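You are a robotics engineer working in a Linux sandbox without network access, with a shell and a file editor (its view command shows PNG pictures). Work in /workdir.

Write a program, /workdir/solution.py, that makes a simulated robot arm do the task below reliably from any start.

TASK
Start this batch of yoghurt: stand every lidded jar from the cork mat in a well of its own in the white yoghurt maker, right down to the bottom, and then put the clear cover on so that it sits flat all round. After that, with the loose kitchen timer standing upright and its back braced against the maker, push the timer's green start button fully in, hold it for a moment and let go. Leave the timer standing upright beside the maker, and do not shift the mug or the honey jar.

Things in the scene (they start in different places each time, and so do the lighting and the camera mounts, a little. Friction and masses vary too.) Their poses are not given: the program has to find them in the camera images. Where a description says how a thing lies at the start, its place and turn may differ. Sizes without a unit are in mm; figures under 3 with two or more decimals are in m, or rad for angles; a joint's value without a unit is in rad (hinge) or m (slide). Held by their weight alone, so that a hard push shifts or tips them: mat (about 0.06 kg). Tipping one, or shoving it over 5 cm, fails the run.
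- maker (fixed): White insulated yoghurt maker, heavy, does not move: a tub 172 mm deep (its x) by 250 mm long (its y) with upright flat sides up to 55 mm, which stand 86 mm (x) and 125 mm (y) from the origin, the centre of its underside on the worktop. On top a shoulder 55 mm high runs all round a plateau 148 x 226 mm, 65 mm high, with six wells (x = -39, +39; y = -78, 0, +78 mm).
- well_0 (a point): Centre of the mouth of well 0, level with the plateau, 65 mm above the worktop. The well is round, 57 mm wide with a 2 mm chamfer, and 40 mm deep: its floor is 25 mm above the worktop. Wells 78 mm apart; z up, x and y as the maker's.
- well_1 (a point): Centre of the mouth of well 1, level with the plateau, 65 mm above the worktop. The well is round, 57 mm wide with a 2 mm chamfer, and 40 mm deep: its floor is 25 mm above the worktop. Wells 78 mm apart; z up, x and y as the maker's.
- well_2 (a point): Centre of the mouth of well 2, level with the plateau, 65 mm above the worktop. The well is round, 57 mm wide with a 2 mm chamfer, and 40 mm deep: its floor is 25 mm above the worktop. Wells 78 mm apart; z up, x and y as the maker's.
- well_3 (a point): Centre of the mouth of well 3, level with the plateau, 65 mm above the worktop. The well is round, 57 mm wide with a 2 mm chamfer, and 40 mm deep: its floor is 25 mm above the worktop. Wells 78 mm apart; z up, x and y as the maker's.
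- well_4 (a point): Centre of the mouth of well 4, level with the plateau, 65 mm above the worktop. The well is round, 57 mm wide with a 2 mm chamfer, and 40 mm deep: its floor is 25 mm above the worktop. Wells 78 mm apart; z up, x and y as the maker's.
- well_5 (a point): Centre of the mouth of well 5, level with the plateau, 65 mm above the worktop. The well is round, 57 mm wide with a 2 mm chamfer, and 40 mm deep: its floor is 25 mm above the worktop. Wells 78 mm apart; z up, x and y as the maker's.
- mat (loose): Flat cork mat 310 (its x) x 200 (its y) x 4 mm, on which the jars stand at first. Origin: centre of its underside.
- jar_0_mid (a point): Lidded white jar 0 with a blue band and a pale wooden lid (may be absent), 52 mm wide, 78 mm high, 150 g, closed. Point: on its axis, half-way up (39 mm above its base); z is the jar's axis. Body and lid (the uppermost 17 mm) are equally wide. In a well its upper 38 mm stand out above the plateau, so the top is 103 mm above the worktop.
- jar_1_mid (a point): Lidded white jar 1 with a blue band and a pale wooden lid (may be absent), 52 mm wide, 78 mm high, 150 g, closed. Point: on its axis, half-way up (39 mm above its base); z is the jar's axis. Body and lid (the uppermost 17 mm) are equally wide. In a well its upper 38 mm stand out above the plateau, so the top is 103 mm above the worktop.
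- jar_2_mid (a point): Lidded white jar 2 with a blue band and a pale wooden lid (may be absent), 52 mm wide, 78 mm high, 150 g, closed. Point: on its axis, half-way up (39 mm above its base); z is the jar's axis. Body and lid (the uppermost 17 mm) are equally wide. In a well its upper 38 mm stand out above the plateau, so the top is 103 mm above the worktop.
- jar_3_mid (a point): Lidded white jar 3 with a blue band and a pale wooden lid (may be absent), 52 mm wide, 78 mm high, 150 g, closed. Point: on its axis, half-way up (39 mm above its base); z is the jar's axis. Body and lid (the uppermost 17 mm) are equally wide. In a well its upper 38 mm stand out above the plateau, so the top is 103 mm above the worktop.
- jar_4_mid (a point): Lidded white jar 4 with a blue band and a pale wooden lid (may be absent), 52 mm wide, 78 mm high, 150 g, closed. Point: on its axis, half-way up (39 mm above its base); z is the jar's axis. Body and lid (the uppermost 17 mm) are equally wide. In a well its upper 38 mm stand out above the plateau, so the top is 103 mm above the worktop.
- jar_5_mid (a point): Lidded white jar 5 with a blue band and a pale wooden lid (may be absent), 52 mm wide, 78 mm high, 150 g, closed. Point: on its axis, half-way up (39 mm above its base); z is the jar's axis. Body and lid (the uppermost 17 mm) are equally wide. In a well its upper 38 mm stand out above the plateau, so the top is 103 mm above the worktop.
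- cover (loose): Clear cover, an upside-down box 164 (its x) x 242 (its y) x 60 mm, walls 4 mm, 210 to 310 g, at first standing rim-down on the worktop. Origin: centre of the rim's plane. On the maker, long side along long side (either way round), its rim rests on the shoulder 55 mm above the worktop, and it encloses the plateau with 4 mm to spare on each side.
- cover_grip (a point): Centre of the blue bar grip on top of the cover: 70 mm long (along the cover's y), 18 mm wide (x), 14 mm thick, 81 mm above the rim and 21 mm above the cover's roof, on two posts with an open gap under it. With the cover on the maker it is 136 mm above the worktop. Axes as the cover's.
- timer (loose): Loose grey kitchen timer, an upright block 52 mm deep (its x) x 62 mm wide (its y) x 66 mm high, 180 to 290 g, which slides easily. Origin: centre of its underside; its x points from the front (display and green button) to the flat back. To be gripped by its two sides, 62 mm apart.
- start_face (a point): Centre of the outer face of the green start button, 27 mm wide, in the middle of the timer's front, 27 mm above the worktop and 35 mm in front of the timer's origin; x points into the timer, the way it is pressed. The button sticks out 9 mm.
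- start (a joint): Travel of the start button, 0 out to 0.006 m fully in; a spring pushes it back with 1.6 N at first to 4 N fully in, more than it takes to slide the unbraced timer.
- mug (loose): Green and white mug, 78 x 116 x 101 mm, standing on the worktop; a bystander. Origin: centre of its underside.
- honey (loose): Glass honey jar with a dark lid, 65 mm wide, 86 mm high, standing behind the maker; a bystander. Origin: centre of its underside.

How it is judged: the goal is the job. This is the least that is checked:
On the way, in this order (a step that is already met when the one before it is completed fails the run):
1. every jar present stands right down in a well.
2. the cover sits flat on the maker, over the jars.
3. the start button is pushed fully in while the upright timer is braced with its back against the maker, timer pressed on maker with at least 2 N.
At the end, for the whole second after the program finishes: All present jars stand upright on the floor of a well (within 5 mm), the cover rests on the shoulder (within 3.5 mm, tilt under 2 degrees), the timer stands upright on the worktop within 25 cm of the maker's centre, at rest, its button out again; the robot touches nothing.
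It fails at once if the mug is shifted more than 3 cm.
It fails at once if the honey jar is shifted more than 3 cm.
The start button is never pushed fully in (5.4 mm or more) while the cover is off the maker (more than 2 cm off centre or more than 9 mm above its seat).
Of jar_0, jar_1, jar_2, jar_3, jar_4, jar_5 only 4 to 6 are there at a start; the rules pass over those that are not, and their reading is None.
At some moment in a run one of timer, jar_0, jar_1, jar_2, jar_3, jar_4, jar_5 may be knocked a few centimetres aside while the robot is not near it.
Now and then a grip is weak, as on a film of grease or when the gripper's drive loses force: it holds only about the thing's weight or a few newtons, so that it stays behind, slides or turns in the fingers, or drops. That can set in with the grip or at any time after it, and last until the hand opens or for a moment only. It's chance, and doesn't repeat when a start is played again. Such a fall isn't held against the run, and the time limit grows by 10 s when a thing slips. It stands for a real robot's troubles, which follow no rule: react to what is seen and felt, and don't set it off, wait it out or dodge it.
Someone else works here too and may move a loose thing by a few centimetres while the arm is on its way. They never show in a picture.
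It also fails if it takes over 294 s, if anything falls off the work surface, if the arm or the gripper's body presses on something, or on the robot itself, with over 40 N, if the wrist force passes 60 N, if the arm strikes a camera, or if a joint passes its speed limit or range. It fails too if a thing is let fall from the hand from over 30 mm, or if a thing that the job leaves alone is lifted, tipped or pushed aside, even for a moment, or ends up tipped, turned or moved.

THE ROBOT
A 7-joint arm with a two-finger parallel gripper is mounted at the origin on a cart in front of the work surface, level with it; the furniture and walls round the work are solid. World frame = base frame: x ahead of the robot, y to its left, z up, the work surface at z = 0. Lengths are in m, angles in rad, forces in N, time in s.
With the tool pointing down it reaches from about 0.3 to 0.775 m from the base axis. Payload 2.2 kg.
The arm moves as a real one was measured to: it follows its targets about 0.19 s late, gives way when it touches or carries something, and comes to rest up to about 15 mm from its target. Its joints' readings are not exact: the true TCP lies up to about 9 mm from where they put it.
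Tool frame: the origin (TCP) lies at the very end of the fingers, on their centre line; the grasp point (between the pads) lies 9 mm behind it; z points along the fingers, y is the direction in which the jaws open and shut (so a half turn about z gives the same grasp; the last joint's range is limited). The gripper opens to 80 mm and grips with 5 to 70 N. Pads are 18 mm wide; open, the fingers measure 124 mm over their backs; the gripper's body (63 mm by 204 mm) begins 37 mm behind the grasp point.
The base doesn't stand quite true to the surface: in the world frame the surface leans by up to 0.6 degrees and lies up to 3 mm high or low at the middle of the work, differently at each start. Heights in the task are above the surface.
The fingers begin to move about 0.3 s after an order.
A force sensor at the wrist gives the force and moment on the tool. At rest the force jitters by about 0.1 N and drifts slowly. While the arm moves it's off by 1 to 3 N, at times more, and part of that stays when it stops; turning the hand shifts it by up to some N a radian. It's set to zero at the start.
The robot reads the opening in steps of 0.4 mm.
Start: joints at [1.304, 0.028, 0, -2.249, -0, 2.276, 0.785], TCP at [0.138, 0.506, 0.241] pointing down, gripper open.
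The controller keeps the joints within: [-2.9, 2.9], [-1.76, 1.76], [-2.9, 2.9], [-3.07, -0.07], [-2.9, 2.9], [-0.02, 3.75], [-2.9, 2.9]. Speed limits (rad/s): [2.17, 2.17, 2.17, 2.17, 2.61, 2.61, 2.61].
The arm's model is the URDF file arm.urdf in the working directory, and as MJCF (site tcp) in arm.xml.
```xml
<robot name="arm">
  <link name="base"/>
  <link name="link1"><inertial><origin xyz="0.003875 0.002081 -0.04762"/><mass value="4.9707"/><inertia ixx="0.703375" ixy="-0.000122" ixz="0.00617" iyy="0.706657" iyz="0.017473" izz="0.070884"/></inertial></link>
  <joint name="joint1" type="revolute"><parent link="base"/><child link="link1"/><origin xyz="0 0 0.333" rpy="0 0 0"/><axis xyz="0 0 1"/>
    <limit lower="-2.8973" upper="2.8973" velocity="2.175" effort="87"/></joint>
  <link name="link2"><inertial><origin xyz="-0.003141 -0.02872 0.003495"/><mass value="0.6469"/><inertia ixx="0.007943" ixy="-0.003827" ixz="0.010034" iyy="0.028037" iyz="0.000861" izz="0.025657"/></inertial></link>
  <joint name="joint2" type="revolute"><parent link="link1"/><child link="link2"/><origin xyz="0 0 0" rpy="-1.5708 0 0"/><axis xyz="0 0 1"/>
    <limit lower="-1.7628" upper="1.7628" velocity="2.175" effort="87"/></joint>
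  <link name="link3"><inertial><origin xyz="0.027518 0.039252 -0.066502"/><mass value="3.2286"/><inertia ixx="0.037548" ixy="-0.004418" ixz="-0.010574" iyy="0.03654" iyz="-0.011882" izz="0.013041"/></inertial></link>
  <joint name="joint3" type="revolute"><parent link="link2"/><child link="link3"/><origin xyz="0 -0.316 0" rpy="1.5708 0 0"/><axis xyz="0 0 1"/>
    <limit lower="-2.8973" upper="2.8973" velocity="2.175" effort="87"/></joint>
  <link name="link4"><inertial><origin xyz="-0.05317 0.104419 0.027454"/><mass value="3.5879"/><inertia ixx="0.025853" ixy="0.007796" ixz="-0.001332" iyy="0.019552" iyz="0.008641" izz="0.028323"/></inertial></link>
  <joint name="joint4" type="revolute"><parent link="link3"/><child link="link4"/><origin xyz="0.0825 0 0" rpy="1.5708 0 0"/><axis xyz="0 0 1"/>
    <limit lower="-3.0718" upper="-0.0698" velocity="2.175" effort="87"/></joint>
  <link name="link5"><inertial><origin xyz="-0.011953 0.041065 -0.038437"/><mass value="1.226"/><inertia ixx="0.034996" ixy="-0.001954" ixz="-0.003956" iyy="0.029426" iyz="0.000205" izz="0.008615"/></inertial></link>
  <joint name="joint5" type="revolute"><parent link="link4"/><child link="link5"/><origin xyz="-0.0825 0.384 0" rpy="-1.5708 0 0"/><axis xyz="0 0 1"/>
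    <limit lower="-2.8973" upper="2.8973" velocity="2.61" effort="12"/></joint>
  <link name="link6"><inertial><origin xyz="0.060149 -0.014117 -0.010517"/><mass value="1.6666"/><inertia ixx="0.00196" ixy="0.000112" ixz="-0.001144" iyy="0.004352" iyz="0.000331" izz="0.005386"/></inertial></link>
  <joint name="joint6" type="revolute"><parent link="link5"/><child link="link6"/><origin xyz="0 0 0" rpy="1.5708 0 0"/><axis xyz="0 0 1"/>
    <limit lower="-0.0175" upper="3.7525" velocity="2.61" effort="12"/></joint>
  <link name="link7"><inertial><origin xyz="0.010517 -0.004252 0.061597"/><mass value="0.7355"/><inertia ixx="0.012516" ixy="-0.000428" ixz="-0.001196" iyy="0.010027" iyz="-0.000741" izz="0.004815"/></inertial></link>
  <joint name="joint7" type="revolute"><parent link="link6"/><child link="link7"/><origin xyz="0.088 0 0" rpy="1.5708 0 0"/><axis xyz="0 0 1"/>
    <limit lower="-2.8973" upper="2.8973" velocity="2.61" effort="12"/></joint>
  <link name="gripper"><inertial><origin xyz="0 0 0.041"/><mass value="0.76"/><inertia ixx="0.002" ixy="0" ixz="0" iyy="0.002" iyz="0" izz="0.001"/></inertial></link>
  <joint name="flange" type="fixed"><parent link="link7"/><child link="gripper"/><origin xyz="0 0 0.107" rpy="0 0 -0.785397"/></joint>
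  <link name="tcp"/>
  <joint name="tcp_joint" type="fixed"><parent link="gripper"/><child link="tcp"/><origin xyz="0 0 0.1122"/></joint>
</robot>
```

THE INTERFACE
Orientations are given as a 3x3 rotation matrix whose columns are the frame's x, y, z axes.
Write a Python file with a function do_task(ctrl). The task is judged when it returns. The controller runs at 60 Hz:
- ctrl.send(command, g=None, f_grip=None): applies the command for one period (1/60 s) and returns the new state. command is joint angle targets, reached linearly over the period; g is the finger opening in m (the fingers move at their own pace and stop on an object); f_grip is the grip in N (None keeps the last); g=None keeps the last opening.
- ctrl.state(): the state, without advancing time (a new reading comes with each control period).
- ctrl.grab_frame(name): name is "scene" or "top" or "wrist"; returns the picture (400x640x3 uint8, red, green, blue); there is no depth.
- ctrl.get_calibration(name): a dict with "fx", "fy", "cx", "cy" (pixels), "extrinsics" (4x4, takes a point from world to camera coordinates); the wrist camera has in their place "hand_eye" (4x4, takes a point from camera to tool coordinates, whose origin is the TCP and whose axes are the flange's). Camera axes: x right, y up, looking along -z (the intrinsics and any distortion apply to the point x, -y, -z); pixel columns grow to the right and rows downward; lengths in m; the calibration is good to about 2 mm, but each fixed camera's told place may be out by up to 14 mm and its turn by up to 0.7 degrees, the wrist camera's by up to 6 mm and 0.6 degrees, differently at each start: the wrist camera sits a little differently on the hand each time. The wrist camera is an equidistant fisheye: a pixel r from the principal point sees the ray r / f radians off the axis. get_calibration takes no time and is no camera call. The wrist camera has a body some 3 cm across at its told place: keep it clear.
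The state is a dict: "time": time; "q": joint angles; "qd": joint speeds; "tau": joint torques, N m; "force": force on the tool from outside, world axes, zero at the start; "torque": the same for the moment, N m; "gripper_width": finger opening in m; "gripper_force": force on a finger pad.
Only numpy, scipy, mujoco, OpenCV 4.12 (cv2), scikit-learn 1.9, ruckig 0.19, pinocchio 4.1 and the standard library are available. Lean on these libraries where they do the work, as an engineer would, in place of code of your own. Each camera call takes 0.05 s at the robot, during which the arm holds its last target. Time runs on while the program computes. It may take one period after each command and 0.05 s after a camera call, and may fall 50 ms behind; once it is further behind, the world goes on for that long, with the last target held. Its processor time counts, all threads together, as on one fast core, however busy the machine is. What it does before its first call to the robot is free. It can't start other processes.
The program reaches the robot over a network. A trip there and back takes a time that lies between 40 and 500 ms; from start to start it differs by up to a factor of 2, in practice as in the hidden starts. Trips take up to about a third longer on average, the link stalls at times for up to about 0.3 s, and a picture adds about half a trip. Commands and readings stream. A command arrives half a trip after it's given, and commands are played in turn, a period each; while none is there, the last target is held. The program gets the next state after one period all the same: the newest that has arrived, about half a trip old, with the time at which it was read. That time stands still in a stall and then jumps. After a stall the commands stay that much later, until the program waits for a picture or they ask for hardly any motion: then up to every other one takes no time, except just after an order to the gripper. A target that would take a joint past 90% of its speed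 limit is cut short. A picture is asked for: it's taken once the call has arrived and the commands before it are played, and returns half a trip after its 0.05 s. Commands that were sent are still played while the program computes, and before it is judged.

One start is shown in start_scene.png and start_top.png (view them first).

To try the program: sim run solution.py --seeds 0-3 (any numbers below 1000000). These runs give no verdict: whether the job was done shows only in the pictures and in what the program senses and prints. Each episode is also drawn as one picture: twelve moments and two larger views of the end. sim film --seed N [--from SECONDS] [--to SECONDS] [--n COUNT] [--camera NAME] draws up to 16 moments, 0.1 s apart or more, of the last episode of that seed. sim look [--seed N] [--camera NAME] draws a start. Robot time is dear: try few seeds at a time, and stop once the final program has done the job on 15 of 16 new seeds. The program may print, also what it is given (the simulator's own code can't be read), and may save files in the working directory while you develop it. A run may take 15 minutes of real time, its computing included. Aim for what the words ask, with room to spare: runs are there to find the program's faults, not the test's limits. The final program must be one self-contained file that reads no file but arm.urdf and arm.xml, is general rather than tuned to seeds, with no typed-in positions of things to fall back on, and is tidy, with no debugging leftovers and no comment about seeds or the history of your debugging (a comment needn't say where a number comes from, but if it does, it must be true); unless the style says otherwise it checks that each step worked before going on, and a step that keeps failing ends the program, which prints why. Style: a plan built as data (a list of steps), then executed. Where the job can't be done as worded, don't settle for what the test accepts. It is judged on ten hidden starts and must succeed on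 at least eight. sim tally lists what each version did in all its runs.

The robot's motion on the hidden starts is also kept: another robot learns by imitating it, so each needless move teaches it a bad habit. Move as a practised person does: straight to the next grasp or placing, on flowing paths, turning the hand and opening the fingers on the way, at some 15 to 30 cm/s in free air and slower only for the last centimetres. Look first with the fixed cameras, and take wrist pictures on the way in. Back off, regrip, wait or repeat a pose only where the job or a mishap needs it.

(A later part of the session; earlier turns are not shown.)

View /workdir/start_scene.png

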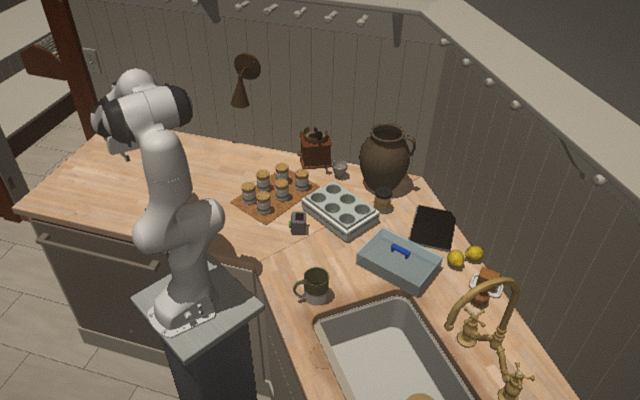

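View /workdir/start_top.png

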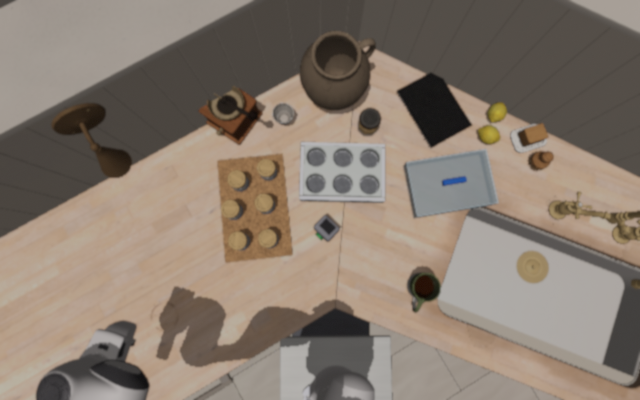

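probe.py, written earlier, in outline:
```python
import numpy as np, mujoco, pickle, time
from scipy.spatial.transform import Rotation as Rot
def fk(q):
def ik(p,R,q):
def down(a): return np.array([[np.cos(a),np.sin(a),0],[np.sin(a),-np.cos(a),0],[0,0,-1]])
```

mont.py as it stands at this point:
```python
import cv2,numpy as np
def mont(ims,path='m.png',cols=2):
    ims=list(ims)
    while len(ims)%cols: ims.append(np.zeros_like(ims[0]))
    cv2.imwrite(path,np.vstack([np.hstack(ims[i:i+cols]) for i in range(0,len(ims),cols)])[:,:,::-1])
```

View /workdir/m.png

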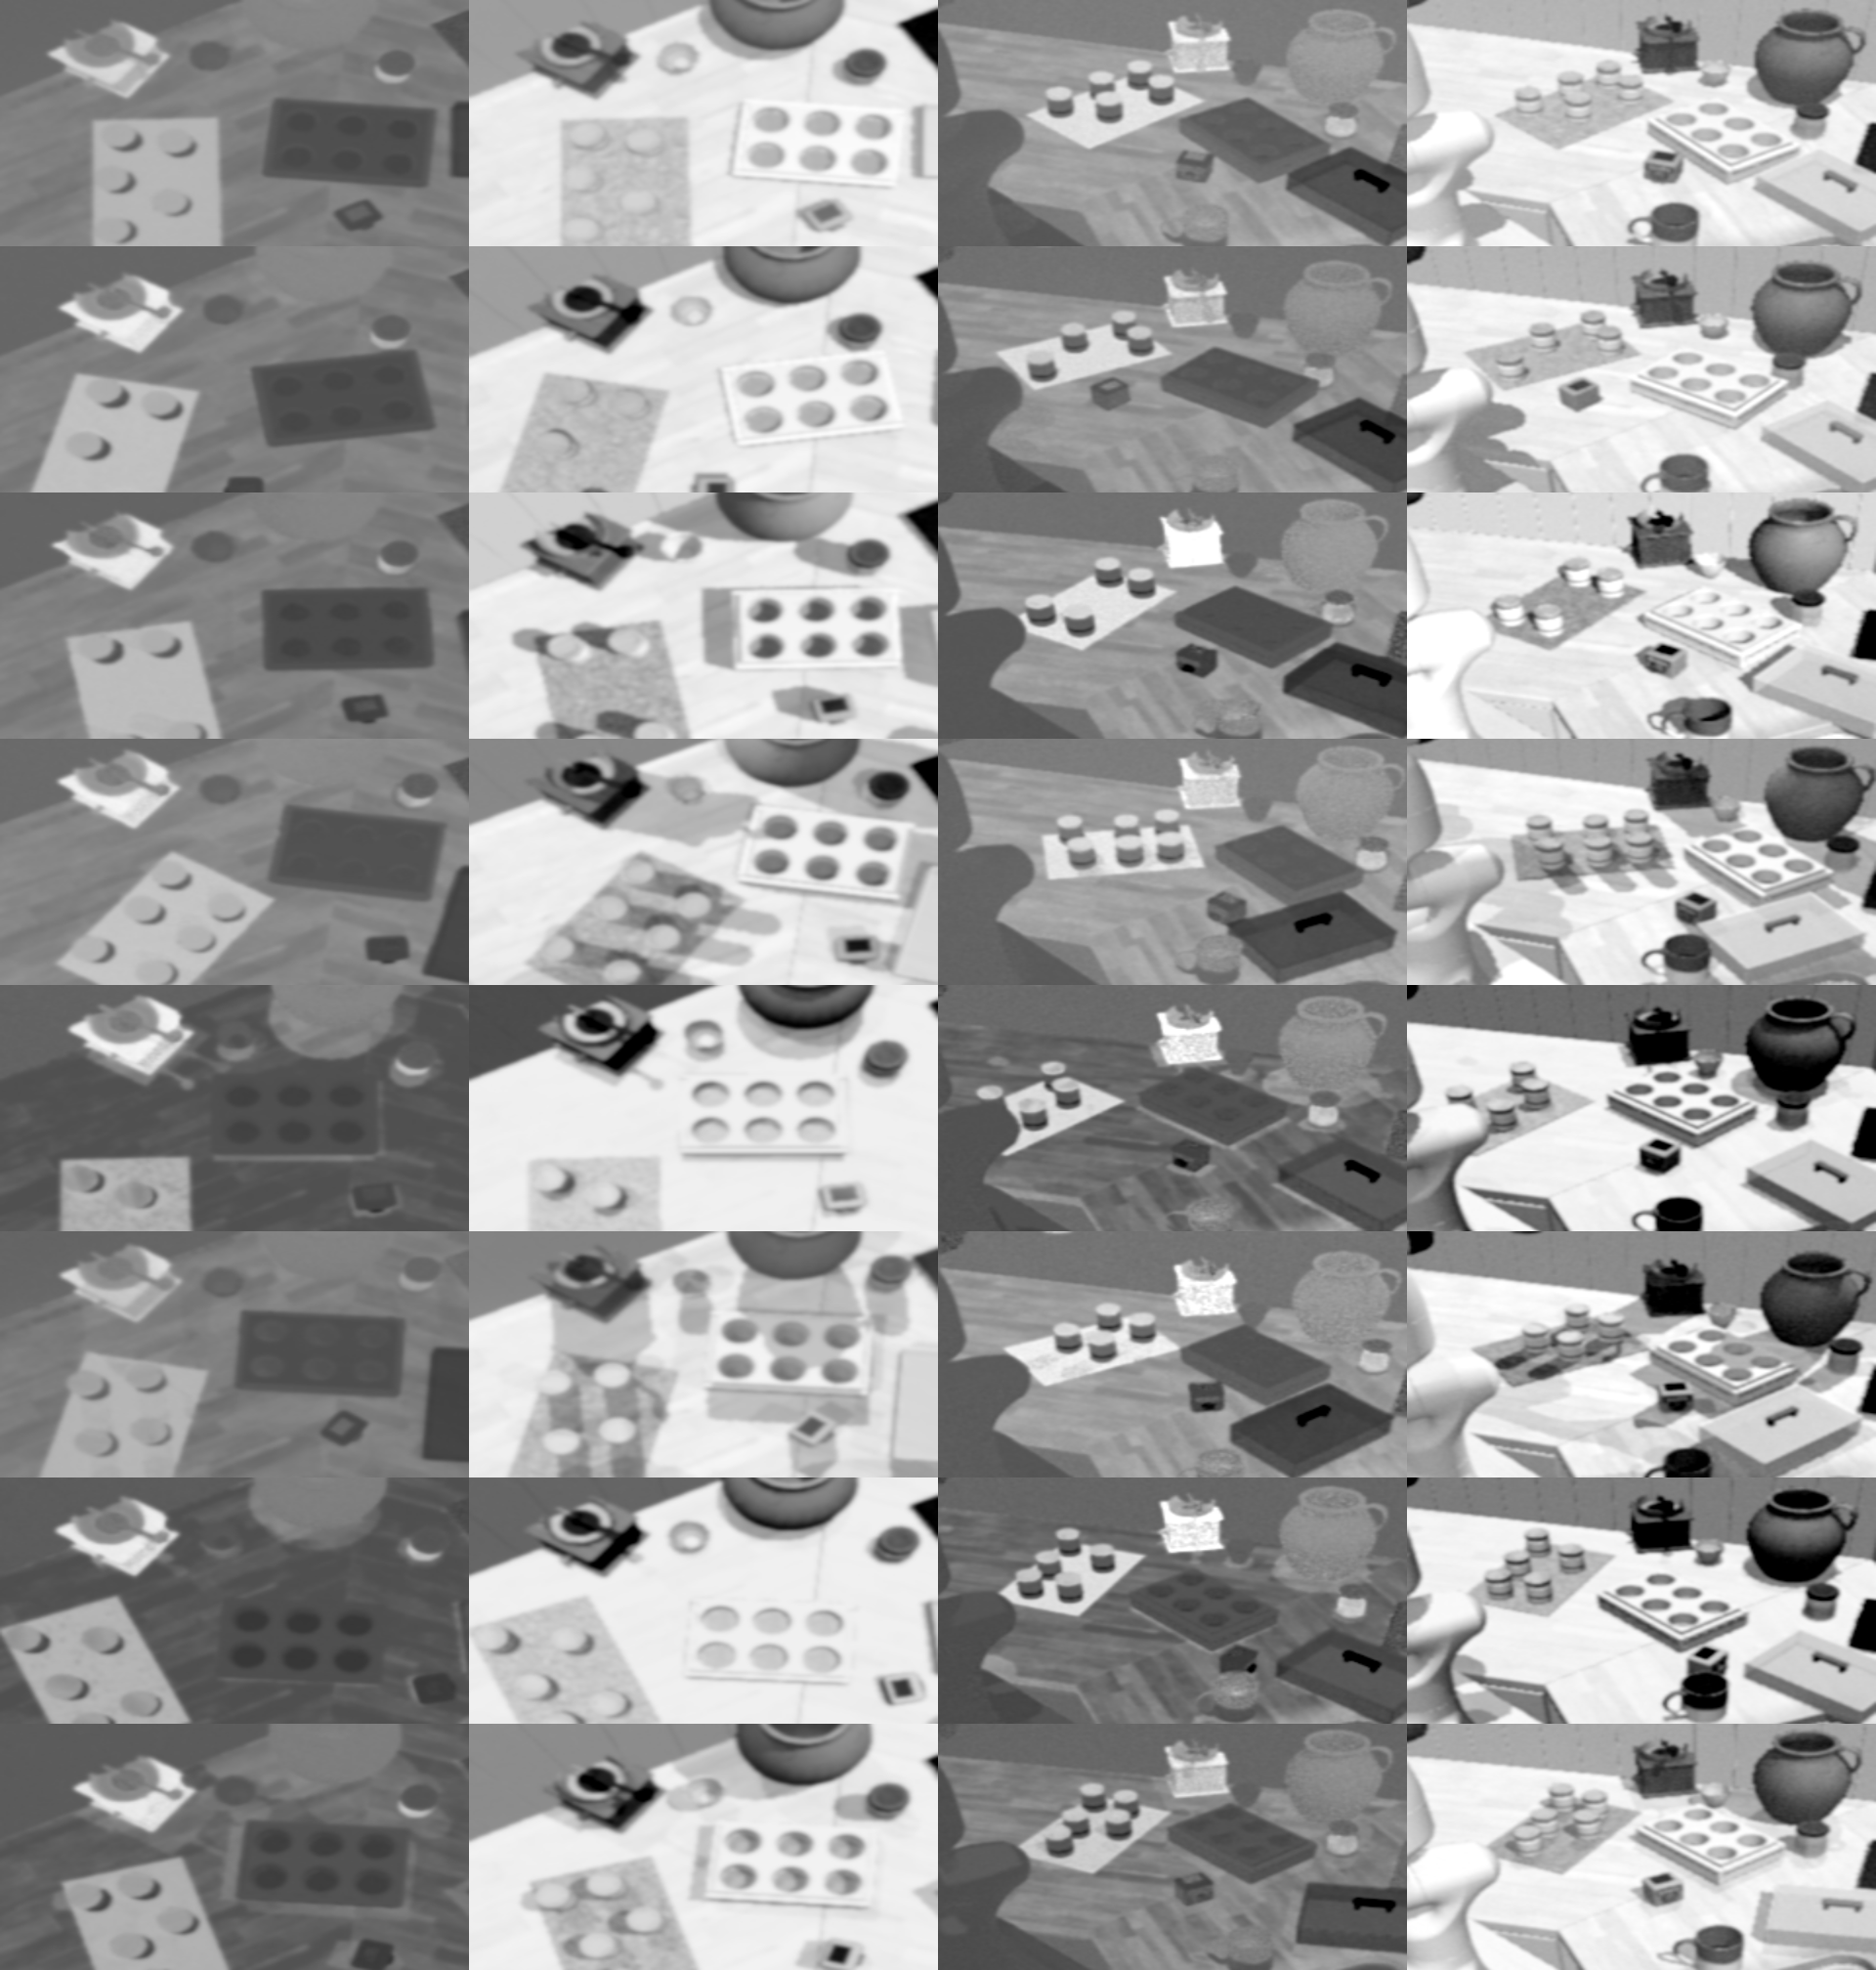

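```bash
cd /workdir; cat > ident4.py <<'E'
import pickle,sys,numpy as np,mujoco
from probe import m,d
from scipy.signal import savgol_filter as sg
np.set_printoptions(precision=2,suppress=True,linewidth=200)
for f in sys.argv[1:]:
    L=pickle.load(open(f,'rb'))['log']
    Q=np.array([l[1]['q'] for l in L]);V=np.array([l[1]['qd'] for l in L]);T=np.array([l[1]['tau'] for l in L]);t=np.array([l[1]['time'] for l in L]);F=np.array([l[1]['force'] for l in L]);Wd=np.array([l[1]['gripper_width'] for l in L])
    A=sg(V,9,2,deriv=1,delta=1/60,axis=0);X=[];y=[];jj=[]
    for i in range(12,len(L)-6):
        if abs(t[i+5]-t[i-5]-10/60)>.012 or np.linalg.norm(F[i])>4 or Wd[i]<.066: continue
        d.qpos[:]=Q[i];d.qvel[:]=V[i];mujoco.mj_forward(m,d);M=np.zeros(7);mujoco.mj_mulM(m,d,M,A[i])
        J=np.zeros((6,7));mujoco.mj_jac(m,d,J[:3],J[3:],d.xpos[-1],m.nbody-1)
        for j in range(7):
            if abs(V[i,j])<.015: continue
            r=np.zeros(23);r[j]=np.sign(V[i,j]);r[7+j]=1;r[14+j]=V[i,j];r[21]=J[2,j];r[22]=M[j];X.append(r);y.append(T[i,j]-M[j]-d.qfrc_bias[j]);jj.append(j)
    X=np.array(X);y=np.array(y);jj=np.array(jj);x=np.linalg.solve(X.T@X+np.eye(23)*.5,X.T@y);r=X@x-y
    print(f,'fric',x[:7],'bias',x[7:14],'visc',x[14:21],'Fz,M',x[21:],'res',np.array([r[jj==j].std() if (jj==j).any() else 0 for j in range(7)]))
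E
python ident4.py data/p0.pk data/c0.pk; python -c "
import pickle,glob,numpy as np,mujoco
from probe import m,d
np.set_printoptions(precision=2,suppress=True)
for f in glob.glob('starts/s*.pk'):
    s=pickle.load(open(f,'rb'))['s'];d.qpos[:]=s['q'];mujoco.mj_forward(m,d);print(s['tau']-d.qfrc_bias,(s['q']-[1.304, 0.028, 0, -2.249, -0, 2.276, 0.785])*1000)"
```

```text
data/p0.pk fric [0.48 0.95 0.17 0.67 0.   0.72 0.32] bias [-0.48 -0.55 -0.17  0.09  0.   -0.11 -0.01] visc [-0.42  0.2   0.   -0.12  0.    0.12 -0.04] Fz,M [ 1.75 -0.07] res [0.2  0.15 0.05 0.07 0.   0.05 0.05]
data/c0.pk fric [0.82 1.06 0.49 0.72 0.85 0.69 0.32] bias [-0.3  -0.21  0.1  -0.15  0.11 -0.14 -0.  ] visc [-0.69  0.06 -0.   -0.13 -0.06 -0.06 -0.03] Fz,M [ 2.4  -0.03] res [0.22 0.14 0.22 0.12 0.1  0.1  0.06]
[ 0.15 -0.4   0.11  0.4  -0.02  0.08  0.01] [-0.12  1.98  0.11 -1.55  0.01  0.11  0.41]
[-0.29 -0.53 -0.2   0.43 -0.01  0.08  0.1 ] [-0.11  1.99  0.1  -1.52  0.    0.14  0.4 ]
[ 0.21 -0.5   0.08  0.39 -0.11  0.14  0.08] [-0.1   1.97  0.09 -1.58 -0.02  0.11  0.4 ]
[ 0.24 -0.42  0.21  0.52  0.01  0.06  0.06] [-0.1   2.    0.08 -1.56 -0.    0.14  0.4 ]
[-0.05 -0.66 -0.01  0.33 -0.03 -0.08  0.01] [-0.1   1.97  0.11 -1.56 -0.01  0.09  0.42]
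[ 0.11 -0.77  0.2   0.26 -0.03  0.11  0.16] [-0.13  1.94  0.11 -1.59 -0.02  0.11  0.36]
[-0.25 -0.43 -0.11  0.46  0.    0.03  0.12] [-0.07  2.02  0.1  -1.57 -0.01  0.13  0.41]
[-0.24 -0.4  -0.17  0.33 -0.03  0.03  0.03] [-0.1   1.98  0.1  -1.54 -0.01  0.12  0.4 ]
[ 0.2  -0.72  0.2   0.35 -0.03  0.06  0.1 ] [-0.11  1.96  0.09 -1.59 -0.01  0.09  0.4 ]
[-0.23 -0.58 -0.21  0.37  0.07  0.04  0.05] [-0.09  2.    0.12 -1.56  0.01  0.11  0.44]
[ 0.17 -0.53  0.27  0.4  -0.09 -0.02  0.03] [-0.11  2.01  0.05 -1.54  0.02  0.13  0.44]
[ 0.12 -0.67  0.06  0.26 -0.06  0.01  0.07] [-0.14  1.94  0.1  -1.59 -0.02  0.11  0.36]
[ 0.25 -0.44  0.25  0.33 -0.04  0.08  0.09] [-0.13  2.03  0.08 -1.55  0.01  0.14  0.39]
[ 0.18 -0.77  0.11  0.26  0.06  0.1   0.09] [-0.09  1.93  0.08 -1.58  0.03  0.09  0.43]
[ 0.14 -0.51  0.15  0.48  0.02  0.14  0.02] [-0.11  1.97  0.1  -1.54 -0.    0.13  0.43]
[ 0.28 -0.62  0.23  0.4   0.07  0.05  0.12] [-0.1   1.98  0.1  -1.55 -0.01  0.12  0.39]
```

```bash
cd /workdir; mkdir -p src; cat > src/a_head.py <<'E'
"""Load the yoghurt maker, put its cover on and start the kitchen timer.

The fixed cameras give the layout, from which a plan (a list of steps) is built.
Each step measures its target with the wrist camera on the way in, acts under a
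force guard and checks the outcome; a step that keeps failing ends the program.
Lengths are in m, angles in rad, forces in N.
"""
from collections import deque, namedtuple
from functools import partial
from itertools import product

import cv2
import mujoco
import numpy as np
from scipy.spatial.transform import Rotation

cv2.setNumThreads(1)

MM = 1e-3
DEG = np.pi / 180
UP = np.array([0.0, 0.0, 1.0])

# Things, each in its own frame.
MAKER_SIZE = np.array([172, 250, 55]) * MM
PLATEAU, WELL_FLOOR, WELL_RADIUS, CHAMFER = 65 * MM, 25 * MM, 28.5 * MM, 2 * MM
WELLS = np.array([(x, y, 0) for x in (-39, 39) for y in (-78, 0, 78)]) * MM
MAT_THICKNESS = 4 * MM
JAR_RADIUS, JAR_HEIGHT, JAR_WEIGHT = 26 * MM, 78 * MM, 1.5
LID_EDGE, BAND_TOP, BAND_BOTTOM = 62 * MM, 23 * MM, 17 * MM
COVER_SIZE, COVER_WEIGHT = np.array([164, 242, 60]) * MM, 2.5
BAR_SIZE, BAR_HEIGHT = np.array([18, 70, 14]) * MM, 81 * MM
TIMER_SIZE, TIMER_WEIGHT = np.array([52, 62, 66]) * MM, 2.3
PANEL_SIZE, PANEL_OFFSET = np.array([30, 40]) * MM, 4 * MM
BUTTON, BUTTON_TRAVEL = np.array([-35, 0, 27]) * MM, 6 * MM


class Setback(Exception):
    """A step did not work; it may be tried again."""


# ---------------------------------------------------------------- geometry

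def frame(origin, rotation):
    pose = np.eye(4)
    pose[:3, :3], pose[:3, 3] = rotation, origin
    return pose


def upright(origin, yaw=0.0):
    c, s = np.cos(yaw), np.sin(yaw)
    return frame(origin, [[c, -s, 0], [s, c, 0], [0, 0, 1]])


def apply(pose, points):
    return np.asarray(points) @ pose[:3, :3].T + pose[:3, 3]


def heading(pose):
    return np.arctan2(pose[1, 0], pose[0, 0])


def wrap(angle, period=2 * np.pi):
    return (angle + period / 2) % period - period / 2


def nudged(pose, twist):
    """The pose shifted, and turned about its own origin, in world axes."""
    return frame(pose[:3, 3] + twist[:3], Rotation.from_rotvec(twist[3:]).as_matrix() @ pose[:3, :3])


def twist_between(start, end):
    turn = cv2.Rodrigues(end[:3, :3] @ start[:3, :3].T)[0].ravel()
    return np.concatenate([end[:3, 3] - start[:3, 3], turn])


def lattice(xs, ys, zs):
    return np.stack(np.meshgrid(xs, ys, zs, indexing="ij"), -1).reshape(-1, 3).astype(float)


def span(half, step):
    count = int(round(half / step))
    return np.arange(-count, count + 1) * step


def circle(radius, height, angles):
    return np.stack([radius * np.cos(angles), radius * np.sin(angles), np.full_like(angles, height)], -1)


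def around(count):
    return np.arange(count) * 2 * np.pi / count


E
cat > src/b_vision.py <<'E'
# ---------------------------------------------------------------- pictures

class View:
    """A picture and its camera. Brightness and colour are logarithmic, so that shadows leave the colour alone."""

    def __init__(self, image, calibration, camera_pose):
        self.focal = np.array([calibration["fx"], calibration["fy"]])
        self.centre = np.array([calibration["cx"], calibration["cy"]])
        self.fisheye = "hand_eye" in calibration
        self.axes, self.eye = camera_pose[:3, :3] * [1, -1, -1], camera_pose[:3, 3].copy()
        red, green, blue = cv2.split(cv2.log(cv2.GaussianBlur(image.astype(np.float32), (0, 0), 0.8) + 12))
        self.light, self.warm, self.green = (red + green + blue) / 3, red - blue, green - cv2.max(red, blue)
        self.tone = cv2.merge([self.light, self.warm])
        self.clear = np.pad(np.ones(np.subtract(image.shape[:2], 8), np.uint8), 4)

    def project(self, points):
        local = (points - self.eye) @ self.axes
        if self.fisheye:
            radius = np.hypot(local[..., 0], local[..., 1]) + 1e-12
            scale = np.arctan2(radius, local[..., 2]) / radius
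        else:
            scale = 1 / local[..., 2]
        return local[..., :2] * scale[..., None] * self.focal + self.centre

    def hide(self, points):
        """Mark what lies behind a convex body as unseen."""
        cv2.fillConvexPoly(self.clear, cv2.convexHull(self.project(points).astype(np.int32)), 0)

    def read(self, channel, points):
        return sample(channel, self.project(points))


def sample(channel, pixels):
    """The channel's values at an array (rows, columns, 2) of pixels."""
    return cv2.remap(channel, pixels.astype(np.float32), None, cv2.INTER_LINEAR, borderMode=cv2.BORDER_REPLICATE)


class Patch:
    """A square of a level plane, on which pictures are rectified."""

    def __init__(self, centre, half, height, step):
        offsets = span(half, step)
        self.step = step
        self.points = lattice(centre[0] + offsets, centre[1] + offsets, [height]).reshape(len(offsets), -1, 3)

    def shifted(self, image, offset):
        """For every cell, the image's value at the given offset from it."""
        matrix = np.array([[1, 0, -round(offset[1] / self.step)], [0, 1, -round(offset[0] / self.step)]], float)
        return cv2.warpAffine(image, matrix, image.shape[::-1], flags=cv2.INTER_NEAREST,
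                              borderMode=cv2.BORDER_REPLICATE)

    def peak(self, score):
        cell = np.unravel_index(score.argmax(), score.shape)
        return score[cell], self.points[cell] * [1, 1, 0]


# An outline has a row for each edge point: its place, its tangent, and how brightness and warmth
# change towards the tangent's left. It is made for an eye given in the thing's own frame.
ANY, DARKER, WARMER, COOLER = (0, 0), (-1, 0), (0, 1), (0, -1)


def line(start, end, change=ANY, spacing=4 * MM):
    along = np.subtract(end, start)
    count = max(2, int(np.linalg.norm(along) / spacing))
    points = start + along * ((np.arange(count) + 0.5) / count)[:, None]
    return np.hstack([points, np.tile(np.r_[along / np.linalg.norm(along), change], (count, 1))])


def arc(radius, height, angles, change=ANY):
    return np.hstack([circle(radius, height, angles), circle(1, 0, angles + np.pi / 2),
                      np.tile(change, (len(angles), 1))])


def box_silhouette(eye, size, centre_height, rounding, spacing=4 * MM):
    """The edges of a box with rounded edges that stand out against the background."""
    half, centre, edges = size / 2 - rounding, centre_height * UP, []
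    for axis, first, second in product(range(3), (-1, 1), (-1, 1)):
        along, u, v = np.roll(np.eye(3), -axis, 0)
        middle = centre + (first * u + second * v) * half
        normal = np.cross(along, eye - middle)
        normal *= np.sign(normal @ u * first) / np.linalg.norm(normal)
        if normal @ v * second > 0:
            middle = middle + rounding * normal
            edges.append(line(middle - along * half, middle + along * half, ANY, spacing))
    return np.vstack(edges)


def pad_outline(_eye):
    """The black pads of the fully open fingers, in the tool frame."""
    corners = np.array([(8.3, 50, -2.0), (8.3, 41, -2.0), (7.7, 40, -1.8), (4.6, 40, -0.4), (2.2, 40, -3.3),
                        (-1.8, 40, -0.6), (-6.2, 40, -1.7), (-8.5, 40, -5.4), (-5.4, 40, -11.7), (-8.3, 40, -11.7),
                        (-8.5, 40, -17.5), (-8.5, 47, -17.5)]) * MM
    return np.vstack([line(start, end, (1, 0), MM) for pad in (corners[::-1], corners * [1, -1, 1])
                      for start, end in zip(pad, pad[1:])])


def maker_outline(eye):
    rim = np.vstack([arc(WELL_RADIUS + CHAMFER - 0.3 * MM, PLATEAU, around(36)),
                     arc(WELL_RADIUS - 0.3 * MM, PLATEAU - CHAMFER, around(36))])
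    return np.vstack([rim + np.r_[well, np.zeros(5)] for well in WELLS])


def jar_outline(eye):
    facing = np.arctan2(eye[1], eye[0])
    seen = np.arccos(min(0.9, JAR_RADIUS / np.hypot(eye[0], eye[1])))
    front = facing + np.linspace(-0.92, 0.92, 24) * seen
    sides = [line(*(circle(JAR_RADIUS, z, np.array(facing + way * seen)) for z in (6 * MM, 46 * MM)))
             for way in (-1, 1)]
    return np.vstack([arc(JAR_RADIUS, LID_EDGE, front, WARMER), arc(JAR_RADIUS, BAND_TOP, front, WARMER),
                      arc(JAR_RADIUS, BAND_BOTTOM, front, COOLER), *sides,
                      arc(JAR_RADIUS - 0.7 * MM, JAR_HEIGHT - 1.5 * MM, facing + np.linspace(1.3, 5.0, 24))])


def cover_outline(eye):
    return np.vstack([box_silhouette(eye, BAR_SIZE, BAR_HEIGHT, 5 * MM, 2 * MM),
                      box_silhouette(eye, COVER_SIZE, COVER_SIZE[2] / 2, MM, 6 * MM)])


def timer_outline(eye):
    corners = [np.r_[PANEL_SIZE / 2 * way + (PANEL_OFFSET, 0), TIMER_SIZE[2]]
               for way in ((1, 1), (-1, 1), (-1, -1), (1, -1), (1, 1))]
    return np.vstack([line(start, end, DARKER, 2.5 * MM) for start, end in zip(corners, corners[1:])]
                     + [box_silhouette(eye, TIMER_SIZE, TIMER_SIZE[2] / 2, 6 * MM, 2.5 * MM)])


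def lay_over(view, outline, pose):
    """An outline's points in the world and in the picture, its normals there, and its expected changes."""
    edges = outline(apply(np.linalg.inv(pose), view.eye))
    points = apply(pose, edges[:, :3])
    pixels = view.project(points)
    tangents = view.project(points + 1e-4 * edges[:, 3:6] @ pose[:3, :3].T) - pixels
    normals = tangents[:, ::-1] * [1, -1] / np.linalg.norm(tangents, axis=1, keepdims=True)
    return points, pixels, normals, edges[:, 6:]


def edge_strength(steps, changes):
    """How well steps in tone, an array (points, samples, 2), agree with the expected changes."""
    signed = steps[..., 0] * changes[:, :1] + steps[..., 1] * changes[:, 1:]
    return np.where(changes.any(1)[:, None], signed, np.hypot(steps[..., 0], steps[..., 1]))


def seek(view, outline, poses, shifts, slack=2.0):
    """The best score and pose of the outline among the poses, each tried at every shift."""
    found = []
    for pose in poses:
        points, _, normals, changes = (part[::2] for part in lay_over(view, outline, pose))
        pixels, across = view.project(points[:, None] + shifts), slack * normals[:, None]
        steps = sample(view.tone, pixels + across) - sample(view.tone, pixels - across)
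        score = (np.clip(edge_strength(steps, changes), -0.3, 0.3) * sample(view.clear, pixels)).mean(0)
        found.append((score.max(), frame(pose[:3, 3] + shifts[score.argmax()], pose[:3, :3])))
    return max(found, key=lambda item: item[0])


Fit = namedtuple("Fit", "pose matched share information")


def fit(view, outline, guess, spread, reaches=(5, 4, 3, 2, 1.5, 1.2)):
    """Pull an outline onto the picture's edges; spread is the guess's standard deviation along a twist."""
    pose, prior = guess, np.diag(1 / np.square(spread))
    for reach in reaches:
        points, pixels, normals, changes = lay_over(view, outline, pose)
        steps = span(int(2.5 * reach) + 2, 1)
        scan = pixels[:, None] + steps[:, None] * normals[:, None]
        profile = sum(sample(view.tone, scan + side * normals[:, None, ::-1] * [1, -1]) for side in (-1.5, 0, 1.5)) / 3
        strength = edge_strength(profile[:, 2:] - profile[:, :-2], changes)
        before, here, after = strength[:, :-2], strength[:, 1:-1], strength[:, 2:]
        appeal = (here >= after) * (here > before) * (here > 0.06) * np.minimum(here, 0.2)
        appeal = appeal * np.exp(-0.5 * (steps[2:-2] / reach) ** 2)
        best = np.arange(len(points)), appeal.argmax(1)
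        error = steps[2:-2][best[1]] + 0.5 * (before - after)[best] / np.minimum((before - 2 * here + after)[best], -1e-6)
        visible = sample(view.clear, pixels[None])[0] > 0
        usable = visible & (appeal[best] > 0)
        slope = np.stack([((view.project(points + 1e-5 * axis) - pixels) * normals).sum(1) / 1e-5
                          for axis in np.eye(3)], 1)
        jacobian = np.hstack([slope, np.cross(points - pose[:3, 3], slope)])
        step, drift = np.zeros(6), twist_between(guess, pose)
        for _ in range(4):
            weight = usable / (1 + ((error - jacobian @ step) / (0.5 * reach)) ** 2)
            information = (jacobian.T * weight) @ jacobian
            step = np.linalg.solve(information + prior, (jacobian.T * weight) @ error - prior @ drift)
        pose = nudged(pose, step)
    matched = int((usable & (np.abs(error - jacobian @ step) < 1.2)).sum())
    return Fit(pose, matched, matched / max(1, visible.sum()), information)


def spread(shift, rise, tilt, turn):
    return np.array([shift * MM, shift * MM, rise * MM, tilt * DEG, tilt * DEG, turn * DEG])


# ---------------------------------------------------------------- finding things

def find_hand_eye(image, calibration):
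    """Correct the wrist camera's told place by where the open fingers appear."""
    view = View(image, calibration, calibration["hand_eye"])
    shifts = lattice(span(9 * MM, MM), span(9 * MM, MM), span(8 * MM, 2 * MM))
    _, guess = seek(view, pad_outline, [np.eye(4)], shifts)
    found = fit(view, pad_outline, guess, spread(3, 3, 0.1, 0.3), (3, 2, 1.5, 1.2))
    if found.share < 0.5:
        raise Setback("the fingers are not seen in the wrist picture")
    return np.linalg.inv(found.pose) @ calibration["hand_eye"]


def find_maker(view, centre, half, yaws):
    """The maker, by its pattern of six round wells; its x axis is taken to point away from the robot."""
    patch = Patch(centre, half, PLATEAU, 3 * MM)
    light = view.read(view.light, patch.points)
    rim = sum(np.clip(patch.shifted(light, 1.22 * point) - patch.shifted(light, 0.78 * point), -0.15, 0.15)
              for point in circle(WELL_RADIUS, 0, around(16))) / 16
    found = [(*patch.peak(sum(patch.shifted(rim, well) for well in apply(upright(0, yaw), WELLS)) / 6), yaw)
             for yaw in yaws]
    score, origin, yaw = max(found, key=lambda item: item[0])
    if score < 0.04:
        raise Setback("the maker is not seen")
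    mouths = np.vstack([arc(WELL_RADIUS + MM, PLATEAU - MM, around(16), DARKER) + np.r_[well, np.zeros(5)]
                        for well in WELLS])
    return fit(view, lambda _eye: mouths, upright(origin, yaw), spread(5, 0.01, 0.01, 3), (1.5, 1.2)).pose


def jar_likeness(view, bases):
    """For upright jars at an array of bases: how much warmer lid and ground are than the body, and the body than the band."""
    towards = view.eye - bases
    facing = np.arctan2(towards[..., 1], towards[..., 0])

    def warmth(radius, height, turn):
        return view.read(view.warm, bases + circle(radius, height, facing + turn))

    lid = np.min([warmth(17 * MM, JAR_HEIGHT, turn) for turn in around(4)], 0)
    turns = (-0.8, 0, 0.8)
    body = np.array([warmth(JAR_RADIUS, 38 * MM, turn) for turn in turns])
    band = np.array([warmth(JAR_RADIUS, (BAND_TOP + BAND_BOTTOM) / 2, turn) for turn in turns])
    ground = np.array([warmth(JAR_RADIUS + 9 * MM, 0, turn) for turn in turns])
    return lid - body.max(0), np.median(ground - body, 0), np.median(body - band, 0)


def peaks(patch, score, floor):
    """The places of the score's peaks above the floor, a jar's width apart at least."""
    score, places = score.copy(), []
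    while score.max() > floor:
        places.append(patch.peak(score)[1] + patch.points[0, 0, 2] * UP)
        score[np.linalg.norm(patch.points - places[-1], axis=-1) < 1.8 * JAR_RADIUS] = -np.inf
    return places


def find_bar(view, centre, half):
    """The cover, by its blue bar; None if there is none."""
    patch = Patch(centre, half, BAR_HEIGHT + 3 * MM, 1.5 * MM if view.fisheye else 3 * MM)
    blue = -view.read(view.warm, patch.points)
    smooth = cv2.GaussianBlur(blue, (0, 0), 5 * MM / patch.step)
    peak, place = patch.peak(smooth)
    near = np.linalg.norm(patch.points[..., :2] - place[:2], axis=-1) < 75 * MM
    roof = np.median(blue[near])
    labels = cv2.connectedComponents((near & (blue > (peak + roof) / 2)).astype(np.uint8))[1]
    points = patch.points[labels == labels.flat[smooth.argmax()]][:, :2]
    if peak - roof < 0.15 or not 0.5 < len(points) * patch.step ** 2 / (BAR_SIZE[0] * BAR_SIZE[1]) < 2:
        return None
    across = np.linalg.eigh(np.cov(points.T))[1][:, 0]
    return upright(np.r_[points.mean(0), 0], wrap(np.arctan2(across[1], across[0]), np.pi))


def panel_likeness(view, patch, yaw):
    """How much each cell looks like the middle of the timer's black panel in its grey border."""
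    light, warm = view.read(view.light, patch.points), view.read(view.warm, patch.points)
    turned = upright(0, yaw)
    inner = apply(turned, lattice((-9, 9), (-14, 0, 14), [0]) * MM)
    outer = apply(turned, np.vstack([lattice((-19, 19), (-12, 12), [0]), lattice((-8, 8), (-25, 25), [0])]) * MM)
    contrast = np.sort([patch.shifted(light, p) for p in outer], 0)[:4].mean(0) \
        - np.max([patch.shifted(light, p) for p in inner], 0)
    return contrast, np.mean([patch.shifted(warm, p) for p in outer], 0)
E
cat > tv.py <<'E'
exec(open('src/a_head.py').read()+open('src/b_vision.py').read())
import pickle,glob,time
from mont import mont
np.set_printoptions(precision=1,suppress=True,linewidth=200)
def draw(im,view,outline,pose,k=1,col=(255,0,0)):
    for p in lay_over(view,outline,pose)[1]: cv2.circle(im,tuple(((p+.5)*k-.5).round().astype(int)),1,col,-1)
starts=sorted(glob.glob('starts/s*.pk'),key=lambda f:int(f[8:-3]))
E
cat > t1.py <<'E'
from tv import *
ims=[]
for f in starts:
    o=pickle.load(open(f,'rb'));cal=o['cal']['wrist'];t=time.time()
    v=View(o['wrist'],cal,cal['hand_eye']);_,g=seek(v,pad_outline,[np.eye(4)],lattice(span(9*MM,MM),span(9*MM,MM),span(8*MM,2*MM)));r=fit(v,pad_outline,g,spread(3,3,.1,.3),(3,2,1.5,1.2))
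    H=np.linalg.inv(r.pose)@cal['hand_eye'];print(f,twist_between(cal['hand_eye'],H)*1000,round(r.share,2),round(time.time()-t,3))
    if 's0.' in f:
        x=np.load('x0.npy');HT=frame(cal['hand_eye'][:3,3]+x[:3],Rotation.from_rotvec(x[3:6]).as_matrix()@cal['hand_eye'][:3,:3]);print('err at tcp',twist_between(np.eye(4),H@np.linalg.inv(HT))*1000)
    im=cv2.resize(np.clip(o['wrist']*2.,0,255).astype('uint8'),None,fx=3,fy=3);draw(im,v,pad_outline,r.pose,3);ims.append(np.hstack([im[790:1150,450:720],im[790:1150,1300:1510]]))
mont(ims,cols=4)
E
python t1.py
```

View /workdir/m.png

```text
starts/s0.pk [ 3.9 -3.3  1.3 -0.9  0.1  6.5] 0.99 0.049
err at tcp [ 0.6  0.1 -0.1  7.3 -2.3  2.5]
starts/s3.pk [ 0.2 -1.8  1.9 -0.4  0.   2.6] 0.99 0.041
starts/s4.pk [-0.  -1.3 -5.4 -0.5  0.1  5.7] 0.99 0.039
starts/s7.pk [ 0.6  0.3  0.9 -0.4  0.   3.3] 1.0 0.035
starts/s10.pk [ 4.4  2.3 -3.2 -0.6  0.1  4.4] 1.0 0.035
starts/s12.pk [-1.4 -1.3  3.  -0.1  0.   0.3] 0.99 0.034
starts/s14.pk [ 3.5 -3.   0.5 -0.2  0.1  1.3] 0.99 0.038
starts/s18.pk [ 3.9 -2.9  3.8  0.5  0.  -5.4] 1.0 0.034
starts/s20.pk [ 0.3 -1.7  1.6 -0.5  0.1  3.7] 0.97 0.038
starts/s23.pk [ 1.6 -2.4  4.4  0.6  0.  -5.5] 1.0 0.033
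starts/s24.pk [-3.6  3.1 -2.8 -0.5  0.1  4.7] 1.0 0.037
starts/s25.pk [ 3.5  2.3  0.2 -0.8  0.   5. ] 0.99 0.034
starts/s27.pk [ 0.7 -5.1 -2.5  0.3  0.  -2.4] 1.0 0.034
starts/s30.pk [ 4.6 -1.7 -2.7 -0.6  0.   3.9] 1.0 0.037
starts/s32.pk [ 0.1 -1.3  2.   0.4  0.  -5. ] 1.0 0.034
starts/s33.pk [-4.4 -2.2 -1.8  0.4  0.1 -5.6] 1.0 0.03
```

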